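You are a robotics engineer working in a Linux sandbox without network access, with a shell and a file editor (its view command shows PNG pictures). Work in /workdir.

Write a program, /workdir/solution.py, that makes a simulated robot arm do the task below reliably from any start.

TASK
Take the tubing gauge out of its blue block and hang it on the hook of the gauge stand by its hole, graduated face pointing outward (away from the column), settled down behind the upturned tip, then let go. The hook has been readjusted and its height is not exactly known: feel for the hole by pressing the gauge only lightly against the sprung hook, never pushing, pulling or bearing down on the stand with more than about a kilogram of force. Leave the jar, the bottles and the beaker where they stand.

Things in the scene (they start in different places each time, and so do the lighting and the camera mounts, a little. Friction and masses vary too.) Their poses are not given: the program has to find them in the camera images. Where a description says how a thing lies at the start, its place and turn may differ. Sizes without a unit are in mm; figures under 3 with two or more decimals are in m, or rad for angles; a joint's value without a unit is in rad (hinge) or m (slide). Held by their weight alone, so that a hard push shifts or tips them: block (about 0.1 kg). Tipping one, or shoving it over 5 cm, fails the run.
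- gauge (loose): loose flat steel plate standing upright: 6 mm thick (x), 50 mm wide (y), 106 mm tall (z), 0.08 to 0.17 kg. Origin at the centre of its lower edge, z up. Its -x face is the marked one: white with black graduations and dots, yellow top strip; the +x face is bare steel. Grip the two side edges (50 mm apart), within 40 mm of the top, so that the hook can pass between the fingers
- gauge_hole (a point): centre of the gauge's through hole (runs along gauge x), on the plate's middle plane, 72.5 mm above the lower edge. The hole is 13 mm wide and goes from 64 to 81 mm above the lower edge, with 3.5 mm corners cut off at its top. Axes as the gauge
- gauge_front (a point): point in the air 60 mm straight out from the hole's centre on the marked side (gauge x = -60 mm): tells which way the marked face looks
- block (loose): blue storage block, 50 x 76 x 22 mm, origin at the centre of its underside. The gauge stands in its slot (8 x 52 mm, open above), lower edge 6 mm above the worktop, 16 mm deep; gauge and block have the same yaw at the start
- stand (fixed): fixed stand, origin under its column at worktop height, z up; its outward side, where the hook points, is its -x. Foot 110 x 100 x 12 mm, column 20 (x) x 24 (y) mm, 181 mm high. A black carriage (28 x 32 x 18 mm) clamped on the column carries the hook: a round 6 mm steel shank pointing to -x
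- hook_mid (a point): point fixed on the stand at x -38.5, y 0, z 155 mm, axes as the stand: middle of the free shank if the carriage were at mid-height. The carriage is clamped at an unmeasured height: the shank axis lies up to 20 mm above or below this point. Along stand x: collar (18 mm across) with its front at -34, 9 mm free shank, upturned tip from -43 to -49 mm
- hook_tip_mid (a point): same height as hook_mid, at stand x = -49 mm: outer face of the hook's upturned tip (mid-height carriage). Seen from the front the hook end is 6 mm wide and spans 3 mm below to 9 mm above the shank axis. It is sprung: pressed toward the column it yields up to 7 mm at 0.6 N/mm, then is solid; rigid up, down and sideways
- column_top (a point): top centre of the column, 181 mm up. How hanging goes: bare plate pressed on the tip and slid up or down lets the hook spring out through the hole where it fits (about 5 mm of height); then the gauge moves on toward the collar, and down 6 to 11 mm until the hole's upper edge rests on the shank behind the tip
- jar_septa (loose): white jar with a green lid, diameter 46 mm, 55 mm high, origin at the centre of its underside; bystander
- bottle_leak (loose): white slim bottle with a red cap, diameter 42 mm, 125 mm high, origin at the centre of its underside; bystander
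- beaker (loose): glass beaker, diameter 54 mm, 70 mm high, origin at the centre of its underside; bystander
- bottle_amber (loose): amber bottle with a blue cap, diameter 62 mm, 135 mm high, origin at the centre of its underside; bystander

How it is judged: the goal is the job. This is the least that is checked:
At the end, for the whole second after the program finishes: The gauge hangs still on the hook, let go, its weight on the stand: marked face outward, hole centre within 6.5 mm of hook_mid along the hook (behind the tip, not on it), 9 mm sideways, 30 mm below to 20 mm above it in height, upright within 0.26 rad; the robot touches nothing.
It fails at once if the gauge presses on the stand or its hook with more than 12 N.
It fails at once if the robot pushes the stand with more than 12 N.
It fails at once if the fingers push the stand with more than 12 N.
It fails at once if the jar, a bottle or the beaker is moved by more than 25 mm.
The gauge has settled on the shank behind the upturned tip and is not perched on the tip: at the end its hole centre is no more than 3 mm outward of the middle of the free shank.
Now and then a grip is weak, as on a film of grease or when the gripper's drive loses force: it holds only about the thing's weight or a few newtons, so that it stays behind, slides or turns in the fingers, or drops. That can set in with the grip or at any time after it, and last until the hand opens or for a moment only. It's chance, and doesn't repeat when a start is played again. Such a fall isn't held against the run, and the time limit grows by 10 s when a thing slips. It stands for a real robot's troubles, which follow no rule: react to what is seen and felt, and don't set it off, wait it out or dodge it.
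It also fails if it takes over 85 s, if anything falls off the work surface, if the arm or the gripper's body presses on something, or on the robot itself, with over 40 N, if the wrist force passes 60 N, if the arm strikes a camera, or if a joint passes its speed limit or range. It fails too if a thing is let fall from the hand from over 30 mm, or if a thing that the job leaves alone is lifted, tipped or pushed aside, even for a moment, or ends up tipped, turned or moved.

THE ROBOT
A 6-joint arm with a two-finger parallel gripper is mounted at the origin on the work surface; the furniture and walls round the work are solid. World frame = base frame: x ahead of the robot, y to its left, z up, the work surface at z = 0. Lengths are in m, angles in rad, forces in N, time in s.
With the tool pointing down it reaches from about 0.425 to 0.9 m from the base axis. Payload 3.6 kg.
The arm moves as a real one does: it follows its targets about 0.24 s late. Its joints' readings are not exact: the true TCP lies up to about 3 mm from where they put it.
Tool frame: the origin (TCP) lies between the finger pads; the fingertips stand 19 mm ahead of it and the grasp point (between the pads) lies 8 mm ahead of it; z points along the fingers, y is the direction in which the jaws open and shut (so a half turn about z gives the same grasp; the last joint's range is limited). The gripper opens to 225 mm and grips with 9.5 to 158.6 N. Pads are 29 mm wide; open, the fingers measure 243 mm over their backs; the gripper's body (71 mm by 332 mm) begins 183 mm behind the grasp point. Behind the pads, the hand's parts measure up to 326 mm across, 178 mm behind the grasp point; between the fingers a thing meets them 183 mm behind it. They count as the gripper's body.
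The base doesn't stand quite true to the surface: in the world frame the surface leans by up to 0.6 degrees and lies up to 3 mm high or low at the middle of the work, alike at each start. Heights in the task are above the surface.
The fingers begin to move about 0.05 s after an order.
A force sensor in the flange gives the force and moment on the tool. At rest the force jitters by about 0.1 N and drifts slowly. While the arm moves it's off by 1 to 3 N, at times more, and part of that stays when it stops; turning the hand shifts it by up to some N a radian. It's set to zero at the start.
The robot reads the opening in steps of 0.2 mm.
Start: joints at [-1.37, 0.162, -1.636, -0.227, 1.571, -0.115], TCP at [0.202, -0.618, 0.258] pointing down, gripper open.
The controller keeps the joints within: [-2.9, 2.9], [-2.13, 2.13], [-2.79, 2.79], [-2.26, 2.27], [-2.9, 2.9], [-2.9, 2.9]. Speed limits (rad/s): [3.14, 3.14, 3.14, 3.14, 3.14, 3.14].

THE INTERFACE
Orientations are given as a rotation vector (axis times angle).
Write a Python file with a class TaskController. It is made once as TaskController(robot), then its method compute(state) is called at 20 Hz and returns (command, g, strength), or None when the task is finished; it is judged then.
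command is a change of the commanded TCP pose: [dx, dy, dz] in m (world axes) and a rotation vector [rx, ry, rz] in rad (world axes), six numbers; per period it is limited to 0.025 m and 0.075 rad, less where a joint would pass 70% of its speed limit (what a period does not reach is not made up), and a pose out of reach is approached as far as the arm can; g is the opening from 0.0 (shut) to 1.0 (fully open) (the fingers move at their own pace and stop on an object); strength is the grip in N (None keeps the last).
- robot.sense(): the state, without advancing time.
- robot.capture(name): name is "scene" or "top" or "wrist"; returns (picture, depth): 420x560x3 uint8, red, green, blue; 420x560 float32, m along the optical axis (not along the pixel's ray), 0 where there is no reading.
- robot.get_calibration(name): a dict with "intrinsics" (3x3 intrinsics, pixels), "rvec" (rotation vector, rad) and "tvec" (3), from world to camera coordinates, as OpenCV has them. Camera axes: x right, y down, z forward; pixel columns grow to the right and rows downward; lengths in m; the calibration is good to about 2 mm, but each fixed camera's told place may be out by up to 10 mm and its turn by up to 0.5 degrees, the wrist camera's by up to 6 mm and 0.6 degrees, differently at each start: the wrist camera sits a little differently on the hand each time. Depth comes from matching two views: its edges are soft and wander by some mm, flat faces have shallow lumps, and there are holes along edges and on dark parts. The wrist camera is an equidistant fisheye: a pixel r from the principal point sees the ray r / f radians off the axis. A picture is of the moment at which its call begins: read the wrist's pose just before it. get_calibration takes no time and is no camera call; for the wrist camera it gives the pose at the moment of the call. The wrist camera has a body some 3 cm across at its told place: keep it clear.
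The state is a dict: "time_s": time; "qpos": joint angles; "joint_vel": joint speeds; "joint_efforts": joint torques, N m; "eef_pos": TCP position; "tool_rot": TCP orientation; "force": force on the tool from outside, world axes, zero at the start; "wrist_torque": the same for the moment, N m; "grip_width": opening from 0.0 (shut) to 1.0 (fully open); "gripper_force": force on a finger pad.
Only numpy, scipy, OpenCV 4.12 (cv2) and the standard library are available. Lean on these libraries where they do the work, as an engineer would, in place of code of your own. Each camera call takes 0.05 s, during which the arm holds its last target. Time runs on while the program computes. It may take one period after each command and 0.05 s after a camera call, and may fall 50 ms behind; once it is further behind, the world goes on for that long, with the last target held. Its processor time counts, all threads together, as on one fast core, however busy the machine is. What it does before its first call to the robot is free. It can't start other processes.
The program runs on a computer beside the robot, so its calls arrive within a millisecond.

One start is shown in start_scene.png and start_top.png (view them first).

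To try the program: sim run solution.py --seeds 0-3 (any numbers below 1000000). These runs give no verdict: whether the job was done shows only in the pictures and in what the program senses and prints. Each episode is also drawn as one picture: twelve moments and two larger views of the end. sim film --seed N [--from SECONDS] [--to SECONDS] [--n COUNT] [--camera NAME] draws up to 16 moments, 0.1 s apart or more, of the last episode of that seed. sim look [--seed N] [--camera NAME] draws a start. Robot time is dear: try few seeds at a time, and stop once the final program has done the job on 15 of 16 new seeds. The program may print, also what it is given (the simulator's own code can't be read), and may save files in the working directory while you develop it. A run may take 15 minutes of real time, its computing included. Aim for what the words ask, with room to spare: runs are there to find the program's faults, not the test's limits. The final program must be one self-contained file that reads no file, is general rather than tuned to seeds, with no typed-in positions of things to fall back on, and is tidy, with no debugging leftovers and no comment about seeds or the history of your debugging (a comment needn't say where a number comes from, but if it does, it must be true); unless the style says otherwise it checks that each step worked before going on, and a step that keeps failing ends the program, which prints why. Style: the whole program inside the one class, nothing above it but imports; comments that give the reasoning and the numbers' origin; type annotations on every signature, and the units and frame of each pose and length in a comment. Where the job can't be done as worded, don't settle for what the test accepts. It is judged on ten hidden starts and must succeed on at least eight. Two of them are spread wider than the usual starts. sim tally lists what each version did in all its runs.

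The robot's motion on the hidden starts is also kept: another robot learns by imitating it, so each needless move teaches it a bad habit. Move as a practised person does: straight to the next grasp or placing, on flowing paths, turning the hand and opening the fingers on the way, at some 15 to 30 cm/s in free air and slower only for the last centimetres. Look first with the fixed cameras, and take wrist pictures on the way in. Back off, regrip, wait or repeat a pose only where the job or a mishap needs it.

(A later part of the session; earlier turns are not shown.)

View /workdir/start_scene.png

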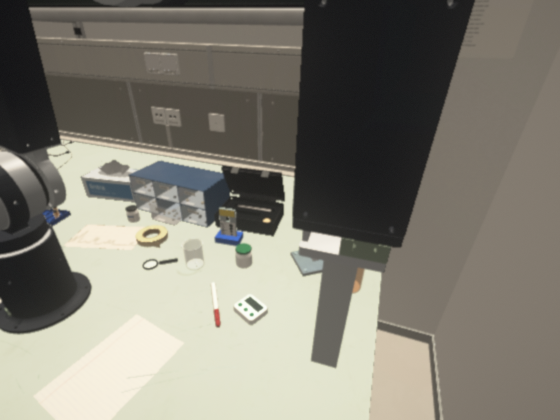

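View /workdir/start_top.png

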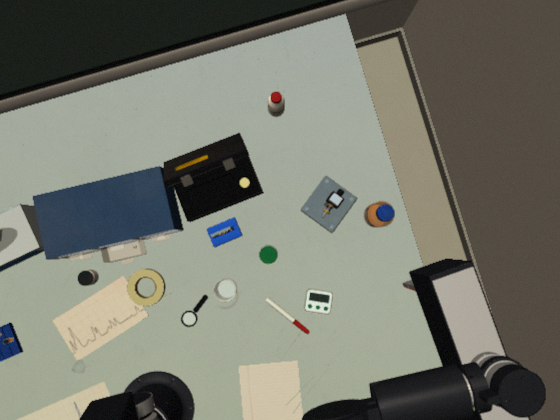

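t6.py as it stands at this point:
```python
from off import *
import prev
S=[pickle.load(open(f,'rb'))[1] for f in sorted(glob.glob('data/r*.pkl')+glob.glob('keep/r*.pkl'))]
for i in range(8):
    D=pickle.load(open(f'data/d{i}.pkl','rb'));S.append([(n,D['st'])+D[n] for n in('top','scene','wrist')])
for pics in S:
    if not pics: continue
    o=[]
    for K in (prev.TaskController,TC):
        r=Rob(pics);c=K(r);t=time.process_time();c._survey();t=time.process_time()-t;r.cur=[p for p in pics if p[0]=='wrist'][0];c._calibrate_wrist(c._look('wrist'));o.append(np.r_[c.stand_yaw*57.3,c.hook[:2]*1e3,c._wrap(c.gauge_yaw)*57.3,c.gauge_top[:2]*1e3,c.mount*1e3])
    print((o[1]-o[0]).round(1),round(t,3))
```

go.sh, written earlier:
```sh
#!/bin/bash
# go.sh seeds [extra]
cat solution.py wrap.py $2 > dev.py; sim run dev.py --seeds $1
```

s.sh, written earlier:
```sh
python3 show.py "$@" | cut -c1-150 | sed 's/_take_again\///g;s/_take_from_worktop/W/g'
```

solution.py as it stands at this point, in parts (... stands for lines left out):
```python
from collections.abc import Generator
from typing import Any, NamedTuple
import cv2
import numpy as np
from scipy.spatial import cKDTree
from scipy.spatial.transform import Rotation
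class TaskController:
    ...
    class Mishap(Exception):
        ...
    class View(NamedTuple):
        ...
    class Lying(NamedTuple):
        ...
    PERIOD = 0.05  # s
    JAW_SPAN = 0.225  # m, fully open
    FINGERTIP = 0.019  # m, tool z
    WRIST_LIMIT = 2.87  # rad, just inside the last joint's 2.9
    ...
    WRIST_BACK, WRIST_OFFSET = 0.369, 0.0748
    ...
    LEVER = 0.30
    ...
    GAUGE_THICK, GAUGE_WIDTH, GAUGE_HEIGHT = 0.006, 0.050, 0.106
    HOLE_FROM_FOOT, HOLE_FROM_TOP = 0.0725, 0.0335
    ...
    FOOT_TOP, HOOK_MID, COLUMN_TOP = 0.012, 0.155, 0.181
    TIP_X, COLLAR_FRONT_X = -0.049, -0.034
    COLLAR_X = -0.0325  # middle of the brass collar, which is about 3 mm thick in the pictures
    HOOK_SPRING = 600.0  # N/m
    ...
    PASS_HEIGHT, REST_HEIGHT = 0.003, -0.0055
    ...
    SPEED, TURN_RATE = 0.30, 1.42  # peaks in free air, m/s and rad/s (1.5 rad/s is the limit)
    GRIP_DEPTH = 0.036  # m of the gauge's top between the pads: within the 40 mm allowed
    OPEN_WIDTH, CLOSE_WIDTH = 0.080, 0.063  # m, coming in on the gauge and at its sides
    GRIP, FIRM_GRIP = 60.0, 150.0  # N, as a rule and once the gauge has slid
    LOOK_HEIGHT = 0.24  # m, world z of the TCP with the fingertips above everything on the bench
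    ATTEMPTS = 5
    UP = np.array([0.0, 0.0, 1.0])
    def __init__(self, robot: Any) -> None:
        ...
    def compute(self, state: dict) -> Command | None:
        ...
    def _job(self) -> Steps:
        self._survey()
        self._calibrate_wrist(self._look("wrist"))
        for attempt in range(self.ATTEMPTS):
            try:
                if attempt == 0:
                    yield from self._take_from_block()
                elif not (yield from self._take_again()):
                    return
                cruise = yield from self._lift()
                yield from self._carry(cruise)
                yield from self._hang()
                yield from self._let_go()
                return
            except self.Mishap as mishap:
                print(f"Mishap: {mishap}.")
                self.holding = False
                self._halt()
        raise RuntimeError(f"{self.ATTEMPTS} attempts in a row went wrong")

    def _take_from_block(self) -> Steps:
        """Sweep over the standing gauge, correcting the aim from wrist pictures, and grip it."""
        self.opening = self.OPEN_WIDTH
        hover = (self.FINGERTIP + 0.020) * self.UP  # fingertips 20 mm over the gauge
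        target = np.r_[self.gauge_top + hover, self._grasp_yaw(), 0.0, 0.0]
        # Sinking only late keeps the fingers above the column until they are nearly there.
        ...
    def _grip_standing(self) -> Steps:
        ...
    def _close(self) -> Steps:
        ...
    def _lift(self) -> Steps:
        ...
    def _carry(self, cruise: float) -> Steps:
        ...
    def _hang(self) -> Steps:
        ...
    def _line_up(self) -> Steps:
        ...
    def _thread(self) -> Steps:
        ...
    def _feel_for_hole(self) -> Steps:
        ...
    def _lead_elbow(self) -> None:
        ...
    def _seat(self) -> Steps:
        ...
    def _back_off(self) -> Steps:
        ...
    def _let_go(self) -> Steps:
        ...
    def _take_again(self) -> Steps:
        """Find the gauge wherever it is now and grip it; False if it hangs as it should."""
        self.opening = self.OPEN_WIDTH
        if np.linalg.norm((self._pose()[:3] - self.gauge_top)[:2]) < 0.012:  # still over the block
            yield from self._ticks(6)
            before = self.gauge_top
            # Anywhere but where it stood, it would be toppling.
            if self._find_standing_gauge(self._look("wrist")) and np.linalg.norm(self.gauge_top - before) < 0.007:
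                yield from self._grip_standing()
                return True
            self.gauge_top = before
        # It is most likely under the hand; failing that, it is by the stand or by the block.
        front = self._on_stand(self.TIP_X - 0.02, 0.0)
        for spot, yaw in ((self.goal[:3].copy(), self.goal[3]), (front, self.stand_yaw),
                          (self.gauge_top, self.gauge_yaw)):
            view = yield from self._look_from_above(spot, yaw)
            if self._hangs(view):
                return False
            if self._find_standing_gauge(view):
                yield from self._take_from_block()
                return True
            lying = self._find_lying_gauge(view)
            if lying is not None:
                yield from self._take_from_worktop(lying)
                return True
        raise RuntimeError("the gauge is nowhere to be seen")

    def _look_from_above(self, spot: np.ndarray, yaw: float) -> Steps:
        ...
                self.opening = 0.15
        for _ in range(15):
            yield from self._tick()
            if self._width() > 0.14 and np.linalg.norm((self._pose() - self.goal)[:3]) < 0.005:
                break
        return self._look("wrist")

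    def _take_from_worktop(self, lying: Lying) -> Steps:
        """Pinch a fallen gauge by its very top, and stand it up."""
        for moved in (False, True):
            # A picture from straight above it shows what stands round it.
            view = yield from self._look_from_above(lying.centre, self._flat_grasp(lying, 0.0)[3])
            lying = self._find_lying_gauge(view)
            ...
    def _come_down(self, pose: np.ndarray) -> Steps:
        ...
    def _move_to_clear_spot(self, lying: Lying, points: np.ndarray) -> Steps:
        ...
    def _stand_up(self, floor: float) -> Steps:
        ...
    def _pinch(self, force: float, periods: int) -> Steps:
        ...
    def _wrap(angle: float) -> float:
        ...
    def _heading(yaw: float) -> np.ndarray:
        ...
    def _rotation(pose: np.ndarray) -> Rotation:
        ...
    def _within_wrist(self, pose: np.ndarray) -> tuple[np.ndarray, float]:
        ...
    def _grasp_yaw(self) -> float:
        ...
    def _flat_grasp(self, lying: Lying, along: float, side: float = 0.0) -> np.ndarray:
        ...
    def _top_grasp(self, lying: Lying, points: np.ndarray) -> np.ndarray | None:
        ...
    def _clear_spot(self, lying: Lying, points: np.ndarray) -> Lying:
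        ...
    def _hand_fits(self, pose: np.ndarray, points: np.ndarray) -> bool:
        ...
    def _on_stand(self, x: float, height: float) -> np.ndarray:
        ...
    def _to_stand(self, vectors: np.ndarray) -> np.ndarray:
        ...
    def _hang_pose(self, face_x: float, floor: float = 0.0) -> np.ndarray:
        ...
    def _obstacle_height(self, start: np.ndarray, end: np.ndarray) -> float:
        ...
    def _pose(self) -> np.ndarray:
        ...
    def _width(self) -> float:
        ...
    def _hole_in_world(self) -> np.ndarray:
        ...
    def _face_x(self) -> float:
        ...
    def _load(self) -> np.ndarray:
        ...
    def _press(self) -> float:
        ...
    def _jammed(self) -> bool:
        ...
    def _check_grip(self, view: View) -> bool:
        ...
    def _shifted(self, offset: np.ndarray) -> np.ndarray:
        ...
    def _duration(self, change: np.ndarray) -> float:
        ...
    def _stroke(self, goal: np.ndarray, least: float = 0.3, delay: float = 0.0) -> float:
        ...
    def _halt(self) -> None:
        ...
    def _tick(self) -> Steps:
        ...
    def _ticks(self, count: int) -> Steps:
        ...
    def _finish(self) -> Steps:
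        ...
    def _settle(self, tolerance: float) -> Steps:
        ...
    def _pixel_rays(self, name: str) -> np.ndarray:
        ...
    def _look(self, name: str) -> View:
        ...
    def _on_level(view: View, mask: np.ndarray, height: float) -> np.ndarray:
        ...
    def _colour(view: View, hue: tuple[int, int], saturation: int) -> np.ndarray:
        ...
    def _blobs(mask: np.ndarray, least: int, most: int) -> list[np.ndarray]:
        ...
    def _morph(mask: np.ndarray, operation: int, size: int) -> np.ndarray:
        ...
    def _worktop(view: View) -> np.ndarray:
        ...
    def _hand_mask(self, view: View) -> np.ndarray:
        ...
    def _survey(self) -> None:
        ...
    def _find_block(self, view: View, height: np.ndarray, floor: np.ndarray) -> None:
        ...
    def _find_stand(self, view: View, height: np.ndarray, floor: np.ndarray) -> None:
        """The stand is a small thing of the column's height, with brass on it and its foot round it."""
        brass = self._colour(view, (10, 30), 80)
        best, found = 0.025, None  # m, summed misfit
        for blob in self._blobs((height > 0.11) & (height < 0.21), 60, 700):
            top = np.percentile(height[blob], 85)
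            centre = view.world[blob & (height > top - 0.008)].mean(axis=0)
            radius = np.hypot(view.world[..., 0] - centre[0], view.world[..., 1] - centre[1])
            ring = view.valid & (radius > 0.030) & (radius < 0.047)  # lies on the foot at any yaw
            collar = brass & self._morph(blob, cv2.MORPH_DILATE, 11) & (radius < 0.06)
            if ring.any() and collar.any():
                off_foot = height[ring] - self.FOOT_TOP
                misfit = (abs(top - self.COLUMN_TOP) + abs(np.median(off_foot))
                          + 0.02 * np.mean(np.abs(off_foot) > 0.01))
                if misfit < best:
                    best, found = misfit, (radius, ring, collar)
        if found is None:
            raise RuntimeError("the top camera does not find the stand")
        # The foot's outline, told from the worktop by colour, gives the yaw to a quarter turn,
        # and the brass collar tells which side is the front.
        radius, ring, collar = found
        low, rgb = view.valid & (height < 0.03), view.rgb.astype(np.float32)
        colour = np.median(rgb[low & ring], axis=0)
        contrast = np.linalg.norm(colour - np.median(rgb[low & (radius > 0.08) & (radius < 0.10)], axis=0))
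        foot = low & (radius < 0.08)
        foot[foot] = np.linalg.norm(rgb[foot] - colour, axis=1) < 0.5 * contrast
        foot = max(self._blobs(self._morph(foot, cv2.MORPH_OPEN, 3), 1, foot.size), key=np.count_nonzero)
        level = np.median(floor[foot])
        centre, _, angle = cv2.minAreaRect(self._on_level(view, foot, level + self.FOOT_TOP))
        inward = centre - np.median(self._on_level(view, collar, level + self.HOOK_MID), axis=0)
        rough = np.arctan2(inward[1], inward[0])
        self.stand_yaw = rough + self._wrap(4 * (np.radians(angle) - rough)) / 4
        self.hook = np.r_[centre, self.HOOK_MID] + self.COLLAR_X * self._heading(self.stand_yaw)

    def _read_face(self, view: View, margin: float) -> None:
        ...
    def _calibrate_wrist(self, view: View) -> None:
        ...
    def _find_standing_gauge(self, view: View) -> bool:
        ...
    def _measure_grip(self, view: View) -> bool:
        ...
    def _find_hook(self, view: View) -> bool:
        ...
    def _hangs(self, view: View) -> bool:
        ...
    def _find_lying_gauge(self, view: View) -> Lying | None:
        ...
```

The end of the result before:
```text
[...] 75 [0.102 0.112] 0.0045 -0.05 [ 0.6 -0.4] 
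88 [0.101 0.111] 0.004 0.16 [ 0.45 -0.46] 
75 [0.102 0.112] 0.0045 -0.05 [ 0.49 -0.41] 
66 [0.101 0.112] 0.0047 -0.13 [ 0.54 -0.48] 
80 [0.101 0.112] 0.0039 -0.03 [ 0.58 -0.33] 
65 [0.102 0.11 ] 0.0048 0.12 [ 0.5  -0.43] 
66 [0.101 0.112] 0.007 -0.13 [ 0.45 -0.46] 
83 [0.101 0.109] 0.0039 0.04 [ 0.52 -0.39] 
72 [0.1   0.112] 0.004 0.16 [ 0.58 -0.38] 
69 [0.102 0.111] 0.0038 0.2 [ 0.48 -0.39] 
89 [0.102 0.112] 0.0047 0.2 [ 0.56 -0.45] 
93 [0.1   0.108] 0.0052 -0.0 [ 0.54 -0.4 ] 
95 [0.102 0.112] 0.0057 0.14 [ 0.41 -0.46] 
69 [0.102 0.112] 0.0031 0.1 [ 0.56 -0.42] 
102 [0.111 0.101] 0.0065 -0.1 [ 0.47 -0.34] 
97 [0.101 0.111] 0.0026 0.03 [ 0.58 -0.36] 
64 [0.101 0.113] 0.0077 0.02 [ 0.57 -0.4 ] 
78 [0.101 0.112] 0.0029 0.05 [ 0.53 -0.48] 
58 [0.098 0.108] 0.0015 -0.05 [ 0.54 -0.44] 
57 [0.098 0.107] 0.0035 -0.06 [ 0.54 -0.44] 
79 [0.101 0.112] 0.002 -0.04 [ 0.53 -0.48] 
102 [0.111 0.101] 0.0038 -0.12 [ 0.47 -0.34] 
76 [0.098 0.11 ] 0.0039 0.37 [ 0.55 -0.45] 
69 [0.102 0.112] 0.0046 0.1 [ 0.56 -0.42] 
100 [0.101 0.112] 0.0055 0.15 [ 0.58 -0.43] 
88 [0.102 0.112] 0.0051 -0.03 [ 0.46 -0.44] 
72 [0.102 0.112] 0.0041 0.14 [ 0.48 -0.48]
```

```bash
cd /workdir; python3 - <<'E'
s=open('solution.py').read()
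s=s.replace('''        # The foot's outline, told from the worktop by colour, gives the yaw to a quarter turn,
        # and the brass collar tells which side is the front.
''','''        # The foot's outline, told from the worktop by colour, gives the yaw by its longer side,
        # and the brass collar tells which end is the front.
''')
a=s.index("        centre, _, angle = cv2.minAreaRect(self._on_level(view, foot");b=s.index("        self.hook = np.r_[centre, self.HOOK_MID] +")
s=s[:a]+'''        centre, sides, angle = cv2.minAreaRect(self._on_level(view, foot, level + self.FOOT_TOP))
        if abs(min(sides) - 0.100) > 0.02 or abs(max(sides) - 0.110) > 0.02:
            raise RuntimeError("the top camera does not see the outline of the stand's foot")
        self.stand_yaw = np.radians(angle) + (np.pi / 2 if sides[1] > sides[0] else 0.0)
        front = np.median(self._on_level(view, collar, level + self.HOOK_MID), axis=0) - centre
        if front @ self._heading(self.stand_yaw)[:2] > 0:
            self.stand_yaw -= np.pi
'''+s[b:]
s=s.replace('''                elif not (yield from self._take_again()):
                    return
''','''                elif not (yield from self._take_again()):
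                    break
''').replace('''                yield from self._let_go()
                return
            except''','''                yield from self._let_go()
                break
            except''').replace('''        raise RuntimeError(f"{self.ATTEMPTS} attempts in a row went wrong")
''','''        else:
            raise RuntimeError(f"{self.ATTEMPTS} attempts in a row went wrong")
        print("Done: the gauge is seen hanging behind the hook's tip.")
''')
open('solution.py','w').write(s)
E
python3 t6.py | sed 's/.*\] \[/[/' | awk '{print $1,$2,$3}' | tr '\n' ' '
cat > x8.py <<'E'

class _X(TaskController):
    n=0
    def compute(s,st):
        o=super().compute(st)
        if o is not None and s.ph.startswith('_lift') and s.n<99:
            s.n+=1
            if 3<=s.n<=(7 if s.tag//1000==427 else 14 if s.tag//1000==434 else 9): o=(o[0],.0503/.225,o[2])
        elif s.n: s.n=99
        return o
TaskController=_X
E
F='s/_take_again\///g;s/_take_from_worktop/W/g;s/_take_from_block/B/g;s/[0-9.]*:W.\(_stand_up\)[/_pinch]* //g'
rm -f keep/*; mv data/r* keep/; ./go.sh 110,100,105 x8.py | grep -v -e printed -e drawn | sed "$F"; for t in data/r*; do ./s.sh ${t:6:6} | awk '$1>3.5 && $1<5.6' | grep grip\ ; done; ./go.sh 11 x2.py | grep -v -e printed -e drawn | sed "$F"
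```

```bash
cd /workdir; sed -n 95,560p solution.py; awk 'length>120{print FILENAME": "FNR": "length}' solution.py; wc -l solution.py
```

```text
[0. 0. 0. [0. 0. 0. [0. 0. 0. [-0. 0. 0. [-0. 0. 0. [-0. 0. 0. [0. 0. 0. [0. 0. 0. [-0. 0. 0. [-0. 0. 0. [0. 0. 0. [0. 0. 0. [-0. 0. 0. [0. 0. 0. [0. 0. 0. [-0. 0. 0. [ 0. 0. [-0. 0. 0. [-0. 0. 0. [0. 0. 0. [0. 0. 0. [-0. 0. 0. [0. 0. 0. [0. 0. 0. [0. 0. 0. [-0. 0. 0. [0. 0. 0. [0. 0. 0. seed 110: ran (12.5 s)
  peaks (forces smoothed over 0.04 s; joint_speed as a share of its limit): {'wrist_N': 4.33, 'joint_speed': 0.22}
    HANGS True
    Done: the gauge is seen hanging behind the hook's tip.
    tag 427365 | 0.00:B 2.80:B/_grip_standing 3.80:B/_grip_standing/_close 4.00:_lift 5.05:_carry 5.75:_line_up 6.70:_thread 8.40:_seat 10.20:_let_go 11.15: gyaw 0.29
    flip False gmin 0 lift dev 1.6 F 5.2; _thread y -0.3..0.0 z 3.0..3.1 xmax -41.3 F 1.2; _seat y -0.7..0.1 z -5.3..3.0 xmax -36.8 F 1.6; rel F 3.9 y -0.6
seed 100: ran (15.65 s)
  peaks (forces smoothed over 0.04 s; joint_speed as a share of its limit): {'wrist_N': 6.42, 'joint_speed': 0.34}
    Mishap: the gauge slips and stays behind.
    HANGS True
    Done: the gauge is seen hanging behind the hook's tip.
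    tag 435369 | 0.00:B 3.05:B/_grip_standing 4.05:B/_grip_standing/_close 4.25:_lift 5.00:_take_again 5.35:_grip_standing 6.25:_grip_standing/_close 6.45:_lift 7.10:_carry 8.95:_line_up 9.90:_thread 11.60:_seat 13.30:_let_go 14.30: gyaw 1.2
    flip False gmin 0 lift dev 1.8 F 8.5; _thread y -0.2..-0.2 z 3.0..3.0 xmax -41.3 F 1.4; _seat y -0.4..-0.1 z -5.6..3.0 xmax -36.5 F 1.6; rel F 3.0 y -0.3
seed 105: ran (13.8 s)
  peaks (forces smoothed over 0.04 s; joint_speed as a share of its limit): {'wrist_N': 8.01, 'joint_speed': 0.15}
    Mishap: the gauge slips and stays behind.
    HANGS True
    Done: the gauge is seen hanging behind the hook's tip.
    tag 385318 | 0.00:B 2.25:B/_grip_standing 3.35:B/_grip_standing/_close 3.55:_lift 4.30:_take_again 4.65:_grip_standing 5.55:_grip_standing/_close 5.75:_lift 6.40:_carry 7.10:_line_up 8.05:_thread 9.75:_seat 11.45:_let_go 12.45: gyaw -0.54
    flip False gmin 0 lift dev 1.8 F 10.9; _thread y -0.7..-0.1 z 3.1..4.0 xmax -40.9 F 1.4; _seat y -0.5..0.3 z -5.1..3.0 xmax -36.6 F 1.3; rel F 4.3 y -0.4
3 run
4.00 grip True [-0.4  0.  24.6] 0.006 0.1 50.3 cmd 0.00 z 102.1
4.30 grip True [-1.4  0.  34.5] -0.006 150.0 48.5 cmd 0.00 z 116.8
4.45 grip True [-1.3  0.  22. ] 0.004 145.6 48.8 cmd 0.00 z 102.3
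4.75 grip True [-1.3  0.  22. ] 0.005 150.0 48.7 cmd 0.00 z 117.6
5.05 grip True [-1.4  0.  21.8] 0.0 150.0 48.7 cmd 0.00 z 120.2
5.40 grip True [-1.3  0.  21.9] 0.003 150.0 48.7 cmd 0.00 z 144.8
4.70 grip True [-1.3  0.  25.1] -0.002 0.1 50.3 cmd 0.00 z 102.5
5.00 grip True [-1.4  0.  33.7] -0.004 149.9 48.5 cmd 0.00 z 117.2
seed 11: ran (37.15 s)
  peaks (forces smoothed over 0.04 s; joint_speed as a share of its limit): {'wrist_N': 11.37, 'joint_speed': 0.46}
    Mishap: the gauge has left the fingers.
    HANGS False
    HANGS True
    Done: the gauge is seen hanging behind the hook's tip.
    tag 380442 | 0.00:B 2.50:B/_grip_standing 3.60:B/_grip_standing/_close 3.80:_lift 4.45:_carry 5.40:_look_from_above 6.30:W/_look_from_above 7.30:W/_move_to_clear_spot/_come_down 10.65:W/_move_to_clear_spot/_close 10.85:W/_move_to_clear_spot 12.05:W/_move_to_clear_spot/_come_down 15.60:W/_move_to_clear_spot 15.80:W/_look_from_above 17.50:W/_come_down 28.90:W/_stand_up/_close 28.95:_lift 29.70:_carry 30.40:_line_up 31.35:_thread 33.00:_seat 34.80:_let_go 35.80: gyaw -1.68
    flip True gmin 0 lift dev 190.0 F 12.3; _thread y -0.2..-0.1 z 2.9..3.1 xmax -41.5 F 0.8; _seat y -1.0..-0.0 z -5.9..3.6 xmax -35.7 F 2.2; rel F 3.9 y -0.5
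1 run
```

```text
        self.goal = self.command.copy()
        self.strokes: list[tuple[float, float, np.ndarray]] = []
        self.clock = 0.0
        self.opening, self.strength = self.JAW_SPAN, self.GRIP  # m, N

        # Force and moment readings (world frame), and their value when nothing is touched.
        self.wrenches: list[np.ndarray] = []
        self.zero = np.zeros(6)

        # What the cameras find. The yaws are those of the things' own x axes in the world frame.
        self.mount = np.zeros(3)  # error of the wrist camera's told place, m, tool frame
        self.gauge_top, self.gauge_yaw = np.zeros(3), 0.0  # middle of the top edge, m, world
        self.face_known = False
        self.hook, self.stand_yaw = np.zeros(3), 0.0  # centre of the collar, m, world
        self.obstacles = np.zeros((0, 3))  # m, world x and y, height over the worktop

        # The gauge in the hand.
        self.holding = False
        self.flipped = False  # the marked face, not the bare one, is on the camera's side
        self.hole = np.zeros(3)  # the hole's centre, m, tool frame
        self.lean = 0.0  # of the plate, from tool z toward tool x

        self.steps = self._job()

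    def compute(self, state: dict) -> Command | None:
        self.state = state
        self.wrenches.append(np.r_[state["force"], state["wrist_torque"]])
        try:
            return next(self.steps, None)
        except RuntimeError as reason:
            print(f"Stopped: {reason}.")
            return None

    # ------------------------------------------------------------------ the job

    def _job(self) -> Steps:
        self._survey()
        self._calibrate_wrist(self._look("wrist"))
        for attempt in range(self.ATTEMPTS):
            try:
                if attempt == 0:
                    yield from self._take_from_block()
                elif not (yield from self._take_again()):
                    break
                cruise = yield from self._lift()
                yield from self._carry(cruise)
                yield from self._hang()
                yield from self._let_go()
                break
            except self.Mishap as mishap:
                print(f"Mishap: {mishap}.")
                self.holding = False
                self._halt()
        else:
            raise RuntimeError(f"{self.ATTEMPTS} attempts in a row went wrong")
        print("Done: the gauge is seen hanging behind the hook's tip.")

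    def _take_from_block(self) -> Steps:
        """Sweep over the standing gauge, correcting the aim from wrist pictures, and grip it."""
        self.opening = self.OPEN_WIDTH
        hover = (self.FINGERTIP + 0.020) * self.UP  # fingertips 20 mm over the gauge
        target = np.r_[self.gauge_top + hover, self._grasp_yaw(), 0.0, 0.0]
        # Sinking only late keeps the fingers above the column until they are nearly there.
        time = self._stroke(np.r_[target[:2], self.goal[2], target[3:]])
        self._stroke(target, 0.55 * time, 0.6 * time)
        misses = 0
        while misses < 4:
            yield from self._ticks(5 if self.face_known else 3)
            # If the scene camera saw the gauge edge-on, its face is read as early as can be.
            if np.linalg.norm((self._pose() - self.goal)[:2]) > (0.13 if self.face_known else 0.25):
                continue
            view = self._look("wrist")
            seen = self._find_standing_gauge(view)
            self._read_face(view, 0.015 if seen else 0.03)
            misses += not self.strokes
            target = np.r_[self.gauge_top + hover, self._grasp_yaw(), 0.0, 0.0]
            if np.abs(target - self.goal).max() > 1e-4:
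                self._stroke(target, 0.45)
            error = self._pose() - self.goal
            if seen and self.face_known and np.linalg.norm(error[:2]) < 0.025 and abs(error[3]) < 0.2:
                yield from self._grip_standing()
                return
        raise self.Mishap("the wrist camera does not find the gauge in its block")

    def _grip_standing(self) -> Steps:
        tcp = self.gauge_top + (self.FINGERTIP - self.GRIP_DEPTH) * self.UP  # m, world
        self._stroke(np.r_[tcp, self._grasp_yaw(), 0.0, 0.0], 0.7)
        while self.strokes:
            yield from self._tick()
            if self._pose()[2] < self.gauge_top[2] + self.FINGERTIP:
                self.opening = self.CLOSE_WIDTH
        yield from self._settle(0.004)
        self.flipped = bool(np.cos(self.goal[3] - self.gauge_yaw) < 0)
        self.hole = (self.FINGERTIP - self.GRIP_DEPTH + self.HOLE_FROM_TOP) * self.UP
        self.lean = 0.0
        # The joints' friction holds the arm for about 0.4 s when it reverses, so the lift is
        # ordered while the fingers close. The elbow comes free last, which would drag the block
        # some 3 mm toward the base; aiming that far outward offsets it.
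        outward = np.r_[tcp[:2] / np.linalg.norm(tcp[:2]), 0.0]
        self._stroke(self._shifted(0.0035 * outward + 0.009 * self.UP), 0.55)
        yield from self._close()

    def _close(self) -> Steps:
        self.opening, self.strength = 0.0, self.GRIP
        for _ in range(20):
            yield from self._tick()
            if self._width() < self.GAUGE_WIDTH + 0.001 and self.state["gripper_force"] > 1.0:
                break
        if abs(self._width() - self.GAUGE_WIDTH) > 0.004:
            raise self.Mishap("the fingers did not close on the gauge's side edges")
        self.holding = True

    def _lift(self) -> Steps:
        """Rise until the gauge is seen to come along; returns the hole's world z for the carry."""
        start, height = self._hole_in_world(), self._pose()[2]
        front = self._on_stand(self.TIP_X - 0.058, 0.0)
        # The lower edge passes 20 mm over what is in the way, and in any case 15 mm over the
        # 70 mm beaker, whose glass reads too low in the top camera's depth.
        cruise = max(self._obstacle_height(start, front) + 0.020, 0.085) + self.HOLE_FROM_FOOT
        raised = np.r_[self.goal[:2], height + cruise - start[2], self.goal[3:]]
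        self._stroke(raised, 0.8, 0.15)
        for checkpoint in (0.007, 0.024):  # m risen: inside the 16 mm slot, and out of it
            for _ in range(40):
                yield from self._tick()
                if self._pose()[2] > height + checkpoint:
                    break
            slid = self._check_grip(self._look("wrist"))
            if slid and self._hole_in_world()[2] < start[2] + checkpoint / 2:
                # The arm runs on for some 15 mm, and the grip may catch again meanwhile. Letting
                # go is safe only if the gauge is then still well down in its slot.
                self._halt()
                self.goal[2] = min(self.goal[2], self._pose()[2] + 0.015)
                yield from self._ticks(5)
                self._check_grip(self._look("wrist"))
                if self._hole_in_world()[2] < start[2] + 0.008:
                    raise self.Mishap("the gauge slips and stays behind")
                self._stroke(raised, 0.7)
        return cruise

    def _carry(self, cruise: float) -> Steps:
        """Swing round to 55 mm before the hook's tip, with the hole at world z cruise."""
        front_x, floor = self.TIP_X - 0.055, cruise
        target = self._hang_pose(front_x, floor)
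        change = target - self.goal
        time = max(self._duration(change), 1.0)
        # From beside the stand, making the outward part of the way first bends the path round
        # the hook.
        inward = self._heading(self.stand_yaw)
        self._stroke(self._shifted(min(change[:3] @ inward, 0.0) * inward), 0.7 * time)
        self._stroke(target, time)
        end = self.clock + time
        while self.clock < end - 0.75:
            yield from self._ticks(6)
            view = self._look("wrist")
            self._check_grip(view)
            self._find_hook(view)
            if self.clock > end - 0.8:  # sink toward the hook's height if the way is clear
                ahead = self._obstacle_height(self._hole_in_world(), target)
                floor = min(ahead + 0.030 + self.HOLE_FROM_FOOT, cruise)
            self._stroke(self._hang_pose(front_x, floor), 0.6)
        while self.clock < end - 0.45:  # the next stroke overlaps the end of this one
            yield from self._tick()

    def _hang(self) -> Steps:
        for _ in range(3):
            yield from self._line_up()
            if (yield from self._thread()) and (yield from self._seat()):
                return
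            print("The hook did not take the gauge: backing off to look again.")
            if not (yield from self._back_off()):
                return
        raise RuntimeError("the hook does not go through the hole")

    def _line_up(self) -> Steps:
        """Bring the hole to 10 mm before the tip, measuring hook and gauge on the way."""
        stand_off = self.TIP_X - 0.010
        end = self.clock + self._stroke(self._hang_pose(stand_off), 0.8)
        while self.clock < end + 3.0:
            yield from self._ticks(4)
            view = self._look("wrist")
            slid = self._check_grip(view)
            seen = self._find_hook(view)
            self._stroke(self._hang_pose(stand_off), 0.3)
            error = self._to_stand((self._pose() - self.goal)[:3])
            if seen and not slid and self.clock > end - 0.1 and np.hypot(*error[1:]) < 0.004:
                return
        raise RuntimeError("the wrist camera does not find the hook")

    def _thread(self) -> Steps:
        """Ease the hole over the hook up to the collar, feeling for it if the plate meets the tip.

        The spring was felt to go solid some 4 mm after first touch, by the arm's readings; from
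        11 mm/s the arm stops within 3 mm.
        """
        inward = self._heading(self.stand_yaw)
        # The plate stops just short of the collar, whose rim it meets sooner if it comes askew.
        end_x = self.COLLAR_FRONT_X - 0.0006 - 0.005 * abs(np.sin(self.goal[3] - self.stand_yaw))
        zeroed = searched = False
        for _ in range(160):
            left = (self._hang_pose(end_x) - self.goal)[:3] @ inward
            at_tip = abs(self._face_x() - self.TIP_X + 0.001) < 0.004
            self.goal = self._shifted(min(left, (0.011 if at_tip else 0.018) * self.PERIOD) * inward)
            yield from self._tick()
            if not zeroed:  # the sensor's offset shifts with motion, so it is taken last thing
                self.zero = np.mean(self.wrenches[-4:], axis=0)
                zeroed = self._face_x() > self.TIP_X - 0.003
            elif self._jammed():
                return False
            elif self._face_x() > self.TIP_X + 0.008:  # too far in to be on the tip
                if left < 1e-4:
                    return True
            elif self._press() > 0.7:
                if searched or not (yield from self._feel_for_hole()):
                    return False
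                searched = True
        return False

    def _feel_for_hole(self) -> Steps:
        """Slide up and down on the half compressed hook until it springs into the hole."""
        # Stand x of the bare face at first touch (m); the force reading is a little behind.
        touch_x = self._face_x() - self._press() / self.HOOK_SPRING - 0.0003
        inward = self._heading(self.stand_yaw)
        self._halt()
        self.goal = self._shifted(((self._hang_pose(touch_x + 0.0022) - self.goal)[:3] @ inward) * inward)
        yield from self._ticks(3)
        self._check_grip(self._look("wrist"))  # the likeliest cause is a gauge that has slid down
        # The pictures give the height to a millimetre or two; 6 mm either way is ample.
        # A tip that is half in the hole pulls the gauge the right way.
        heights = [self._hole_in_world()[2]]
        for way in (-1.0, 1.0) if self._load()[2] < -0.8 else (1.0, -1.0):
            end = self.hook[2] + self.PASS_HEIGHT + way * 0.006
            if way < 0:
                self._lead_elbow()
            for _ in range(150):
                if (end - heights[-1]) * way < 0:
                    break
                self.goal = self._shifted(way * 0.006 * self.PERIOD * self.UP)
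                yield from self._tick()
                if self._jammed():
                    return False
                heights.append(self._hole_in_world()[2])
                expected = self.HOOK_SPRING * (self._face_x() - touch_x)
                if expected > 0.8 and self._press() < 0.3 * expected:
                    # The hook springs out at the near end of the 5 mm in which it fits.
                    onward = 0.002 * np.sign(heights[-1] - heights[-5:][0])
                    self.hook[2] = heights[-1] + onward - self.PASS_HEIGHT
                    self.goal[2] = self._hang_pose(touch_x)[2]
                    return True
        return False

    def _lead_elbow(self) -> None:
        """Aim briefly toward the base as the hand starts downward.

        Friction frees the elbow later than the wrist, which would swing the hand 2 to 3 mm
        outward, into the hook; this gives the elbow a head start.
        """
        lead = -0.002 * np.r_[self.goal[:2] / np.linalg.norm(self.goal[:2]), 0.0]
        self._stroke(self._shifted(lead), 0.6)
        self._stroke(self._shifted(-lead), 0.6, 0.65)

    def _seat(self) -> Steps:
        """Lower the gauge until the shank takes its weight; True if that is behind the tip."""
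        rest = self.hook[2] + self.REST_HEIGHT  # m, world z of the hole
        self.zero[2] = np.mean(self.wrenches[-6:], axis=0)[2]
        self._lead_elbow()
        for _ in range(100):
            above = self._hole_in_world()[2] - rest
            if above < -0.004:
                break
            # Hook and arm are both stiff downward, so the last millimetres are the slowest.
            self.goal = self._shifted(-(0.008 if above > 0.0055 else 0.0035) * self.PERIOD * self.UP)
            yield from self._tick()
            carried = self._load()[2] > 1.8
            # Perched on the tip, the gauge would stop 6 mm higher.
            if carried and abs(above) < 0.003:
                self.goal = self._shifted(0.001 * self.UP)  # the target is this far ahead of the arm
                return True
            if self._load()[2] > 3.0 or self._jammed():
                self._halt()
                self.goal[2] = self._pose()[2]
                yield from self._tick()
                break
        # In a weak grip the gauge may have slid onto the shank without a force to feel.
        slid = self._check_grip(self._look("wrist"))
        return slid and abs(self._hole_in_world()[2] - rest) < 0.002

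    def _back_off(self) -> Steps:
        """Withdraw the gauge to 25 mm before the tip; False if the tip holds it back."""
        inward = self._heading(self.stand_yaw)
        self._halt()
        self.goal[:3] = self._pose()[:3] - np.clip(self._press() / self.HOOK_SPRING, 0.0, 0.002) * inward
        if self._face_x() > self.TIP_X + 0.007:  # beyond the spring's travel: the hook is through
            yield from self._tick()
            self._check_grip(self._look("wrist"))
            self._stroke(np.r_[self.goal[:2], self._hang_pose(self.TIP_X)[2], self.goal[3:]], 1.0)
            yield from self._finish()
        self._stroke(self._shifted((self.TIP_X - 0.025 - self._face_x()) * inward), 2.0)
        while self.strokes:
            yield from self._tick()
            if self._press() < -1.5:  # pulling on the tip: the gauge is behind it, so it will hang
                self._halt()
                self.goal[:3] = self._pose()[:3] + 0.001 * inward
                return False
        return True

    def _let_go(self) -> Steps:
        self.holding = False
        self.opening = self.OPEN_WIDTH
        yield from self._ticks(2)
        self._stroke(self._shifted(0.065 * self.UP), 0.7)  # the fingertips end well above the gauge
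        yield from self._finish()
        yield from self._settle(0.008)
        if not self._hangs(self._look("wrist")):
            raise self.Mishap("the gauge is not seen hanging behind the tip")

    # ------------------------------------------------------------------ after a mishap

    def _take_again(self) -> Steps:
        """Find the gauge wherever it is now and grip it; False if it hangs as it should."""
        self.opening = self.OPEN_WIDTH
        if np.linalg.norm((self._pose()[:3] - self.gauge_top)[:2]) < 0.012:  # still over the block
            yield from self._ticks(6)
            before = self.gauge_top
            # Anywhere but where it stood, it would be toppling.
            if self._find_standing_gauge(self._look("wrist")) and np.linalg.norm(self.gauge_top - before) < 0.007:
                yield from self._grip_standing()
                return True
            self.gauge_top = before
        # It is most likely under the hand; failing that, it is by the stand or by the block.
        front = self._on_stand(self.TIP_X - 0.02, 0.0)
        for spot, yaw in ((self.goal[:3].copy(), self.goal[3]), (front, self.stand_yaw),
                          (self.gauge_top, self.gauge_yaw)):
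            view = yield from self._look_from_above(spot, yaw)
            if self._hangs(view):
                return False
            if self._find_standing_gauge(view):
                yield from self._take_from_block()
                return True
            lying = self._find_lying_gauge(view)
            if lying is not None:
                yield from self._take_from_worktop(lying)
                return True
        raise RuntimeError("the gauge is nowhere to be seen")

    def _look_from_above(self, spot: np.ndarray, yaw: float) -> Steps:
        """Returns a wrist picture from over spot (m, world), with the fingers spread out of it."""
        rise = self.LOOK_HEIGHT - self.goal[2]
        time = self._stroke(self._shifted(rise * self.UP))
        self._stroke(np.r_[self.goal[:4], 0.0, 0.0], 0.7 * time, 0.2 * time)  # level the hand
        pose = self._within_wrist(np.r_[spot[:2], self.LOOK_HEIGHT, yaw, 0.0, 0.0])[0]
        self._stroke(pose, 0.3, 0.8 * time if rise > 0.02 else 0.0)
        while self.strokes:
            yield from self._tick()
            if self._pose()[2] > self.LOOK_HEIGHT - 0.06:
                self.opening = 0.15
        for _ in range(15):
            yield from self._tick()
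            if self._width() > 0.14 and np.linalg.norm((self._pose() - self.goal)[:3]) < 0.005:
                break
        return self._look("wrist")

    def _take_from_worktop(self, lying: Lying) -> Steps:
        """Pinch a fallen gauge by its very top, and stand it up."""
        for moved in (False, True):
            # A picture from straight above it shows what stands round it.
            view = yield from self._look_from_above(lying.centre, self._flat_grasp(lying, 0.0)[3])
            lying = self._find_lying_gauge(view)
            if lying is None:
                raise self.Mishap("the fallen gauge is not seen from above")
            points = view.world[view.valid & ~self._hand_mask(view)][::2]
            grasp = self._top_grasp(lying, points)
            if grasp is not None:
                break
            if moved:
                raise self.Mishap("the gauge still lies awkwardly")
            lying = yield from self._move_to_clear_spot(lying, points)
        yield from self._come_down(grasp)
        self.flipped = lying.marked  # the upper face ends up toward the camera
        yield from self._stand_up(lying.floor)

    def _come_down(self, pose: np.ndarray) -> Steps:
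        """Bring the fingers down to a pose at the worktop, the last 8 mm slowly and guarded."""
        self.opening = self.opening if self.holding else self.CLOSE_WIDTH
        time = self._stroke(np.r_[pose[:2], self.LOOK_HEIGHT, pose[3:]], 0.6)
        self._stroke(np.r_[pose[:2], pose[2] + 0.008, pose[3:]], 0.9, 0.85 * time)
        yield from self._finish()
        yield from self._settle(0.006)
        self.zero = np.mean(self.wrenches[-3:], axis=0)
        self._stroke(pose, 1.0)
        for _ in range(28):
            yield from self._tick()
            if self._load()[2] > 4.0:
                self._halt()
                self.goal[2] = self._pose()[2] + 0.001
                break

    def _move_to_clear_spot(self, lying: Lying, points: np.ndarray) -> Steps:
        """Lay the gauge where the grasp at its top fits among points (m, world); returns how it lies."""
        grasps = [self._flat_grasp(lying, along) for along in (0.0, -0.018, 0.018, -0.036, 0.036)]
        grasp = next((pose for pose in grasps if self._hand_fits(pose, points)), None)
        if grasp is None:
            raise RuntimeError("there is no room for the fingers beside the fallen gauge")
        offsets = points - lying.centre
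        points = points[(np.abs(offsets @ lying.up) > 0.057) | (np.abs(offsets @ lying.normal) > 0.008)
                        | (np.abs(offsets @ np.cross(lying.normal, lying.up)) > 0.029)]
        laid = self._clear_spot(lying, points)
        # The hand keeps its place along the gauge, and lets it go 2 mm above the worktop.
        end = self._flat_grasp(laid, (grasp[:3] - lying.centre) @ lying.up,
                               np.sign(-lying.up @ self._heading(grasp[3])))
        end[2] += 0.002
        yield from self._come_down(grasp)
        yield from self._close()
        self._stroke(self._shifted(0.008 * self.UP), 0.5)
        self._stroke(np.r_[grasp[:2], self.LOOK_HEIGHT, grasp[3:]], 0.9, 0.3)
        while self.command[2] < self.LOOK_HEIGHT - 0.02:
            yield from self._tick()
        yield from self._come_down(end)
        self.holding, self.opening = False, self.CLOSE_WIDTH
        yield from self._ticks(4)
        return laid

    def _stand_up(self, floor: float) -> Steps:
        """Raise the gauge in a pinch so light that it swings down, then slide the pads down it.

        The hand rises just enough to keep the lower edge off the worktop (world z floor), which
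        catches the swing.
        """
        self.opening = self.GAUGE_WIDTH + 0.0003
        yield from self._ticks(4)
        yield from self._pinch(8.0, 10)  # squares the gauge between the pads
        pinch, self.lean = 3.0, np.pi / 2
        yield from self._pinch(pinch, 4)
        self._stroke(np.r_[self.goal[:3] + 0.020 * self.UP, self.goal[3], 0.0, 0.0], 0.7)
        yield from self._pinch(pinch, 14)
        for _ in range(60):
            before = self.lean
            if not self._measure_grip(self._look("wrist")):
                raise self.Mishap("the gauge slid out of the pinch")
            down = np.array([np.sin(self.lean), 0.0, np.cos(self.lean)])  # tool frame
            foot = self._pose()[2] - (self.hole + self.HOLE_FROM_FOOT * down)[2] - floor  # m over it
            if self.lean < 0.15 or (self.lean < 0.3 and foot > 0.004):
                break
            if foot > 0.008 and before - self.lean < 0.015:  # hangs free, but does not swing
                pinch = max(0.85 * pinch, 1.3)
            rise = (0.022 if self.lean > 0.7 else 0.014) - (foot + self.goal[2] - self._pose()[2])
            self._stroke(self._shifted(np.clip(rise, 0.0, 0.012) * self.UP), 0.2)
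            yield from self._pinch(pinch, 2)
        else:
            raise self.Mishap("the fallen gauge does not swing upright in the fingers")
        # With its lower edge on the worktop, pushing along it slides it up between the pads.
        self._halt()
        rotation = self._rotation(self.goal)
        top = self.hole - self.HOLE_FROM_TOP * down
        way = self.GRIP_DEPTH - 0.004 - (self.FINGERTIP - top[2])
        self._stroke(np.r_[self._pose()[:3] - foot * self.UP + rotation.apply(way * down), self.goal[3:]], 1.3)
        yield from self._pinch(max(pinch, 2.0), 32)
        yield from self._close()
        if not self._measure_grip(self._look("wrist")) or abs(self.lean) > 0.45:
            raise self.Mishap("the gauge did not stay upright in the fingers")

    def _pinch(self, force: float, periods: int) -> Steps:
        """Hold a pad force (N) below the gripper's least strength, by trimming the opening.

        The force changes by up to 27 N per mm of opening, so this mends under half the error
        in a period, which is stable with the fingers' delay.
        """
1110 solution.py
```

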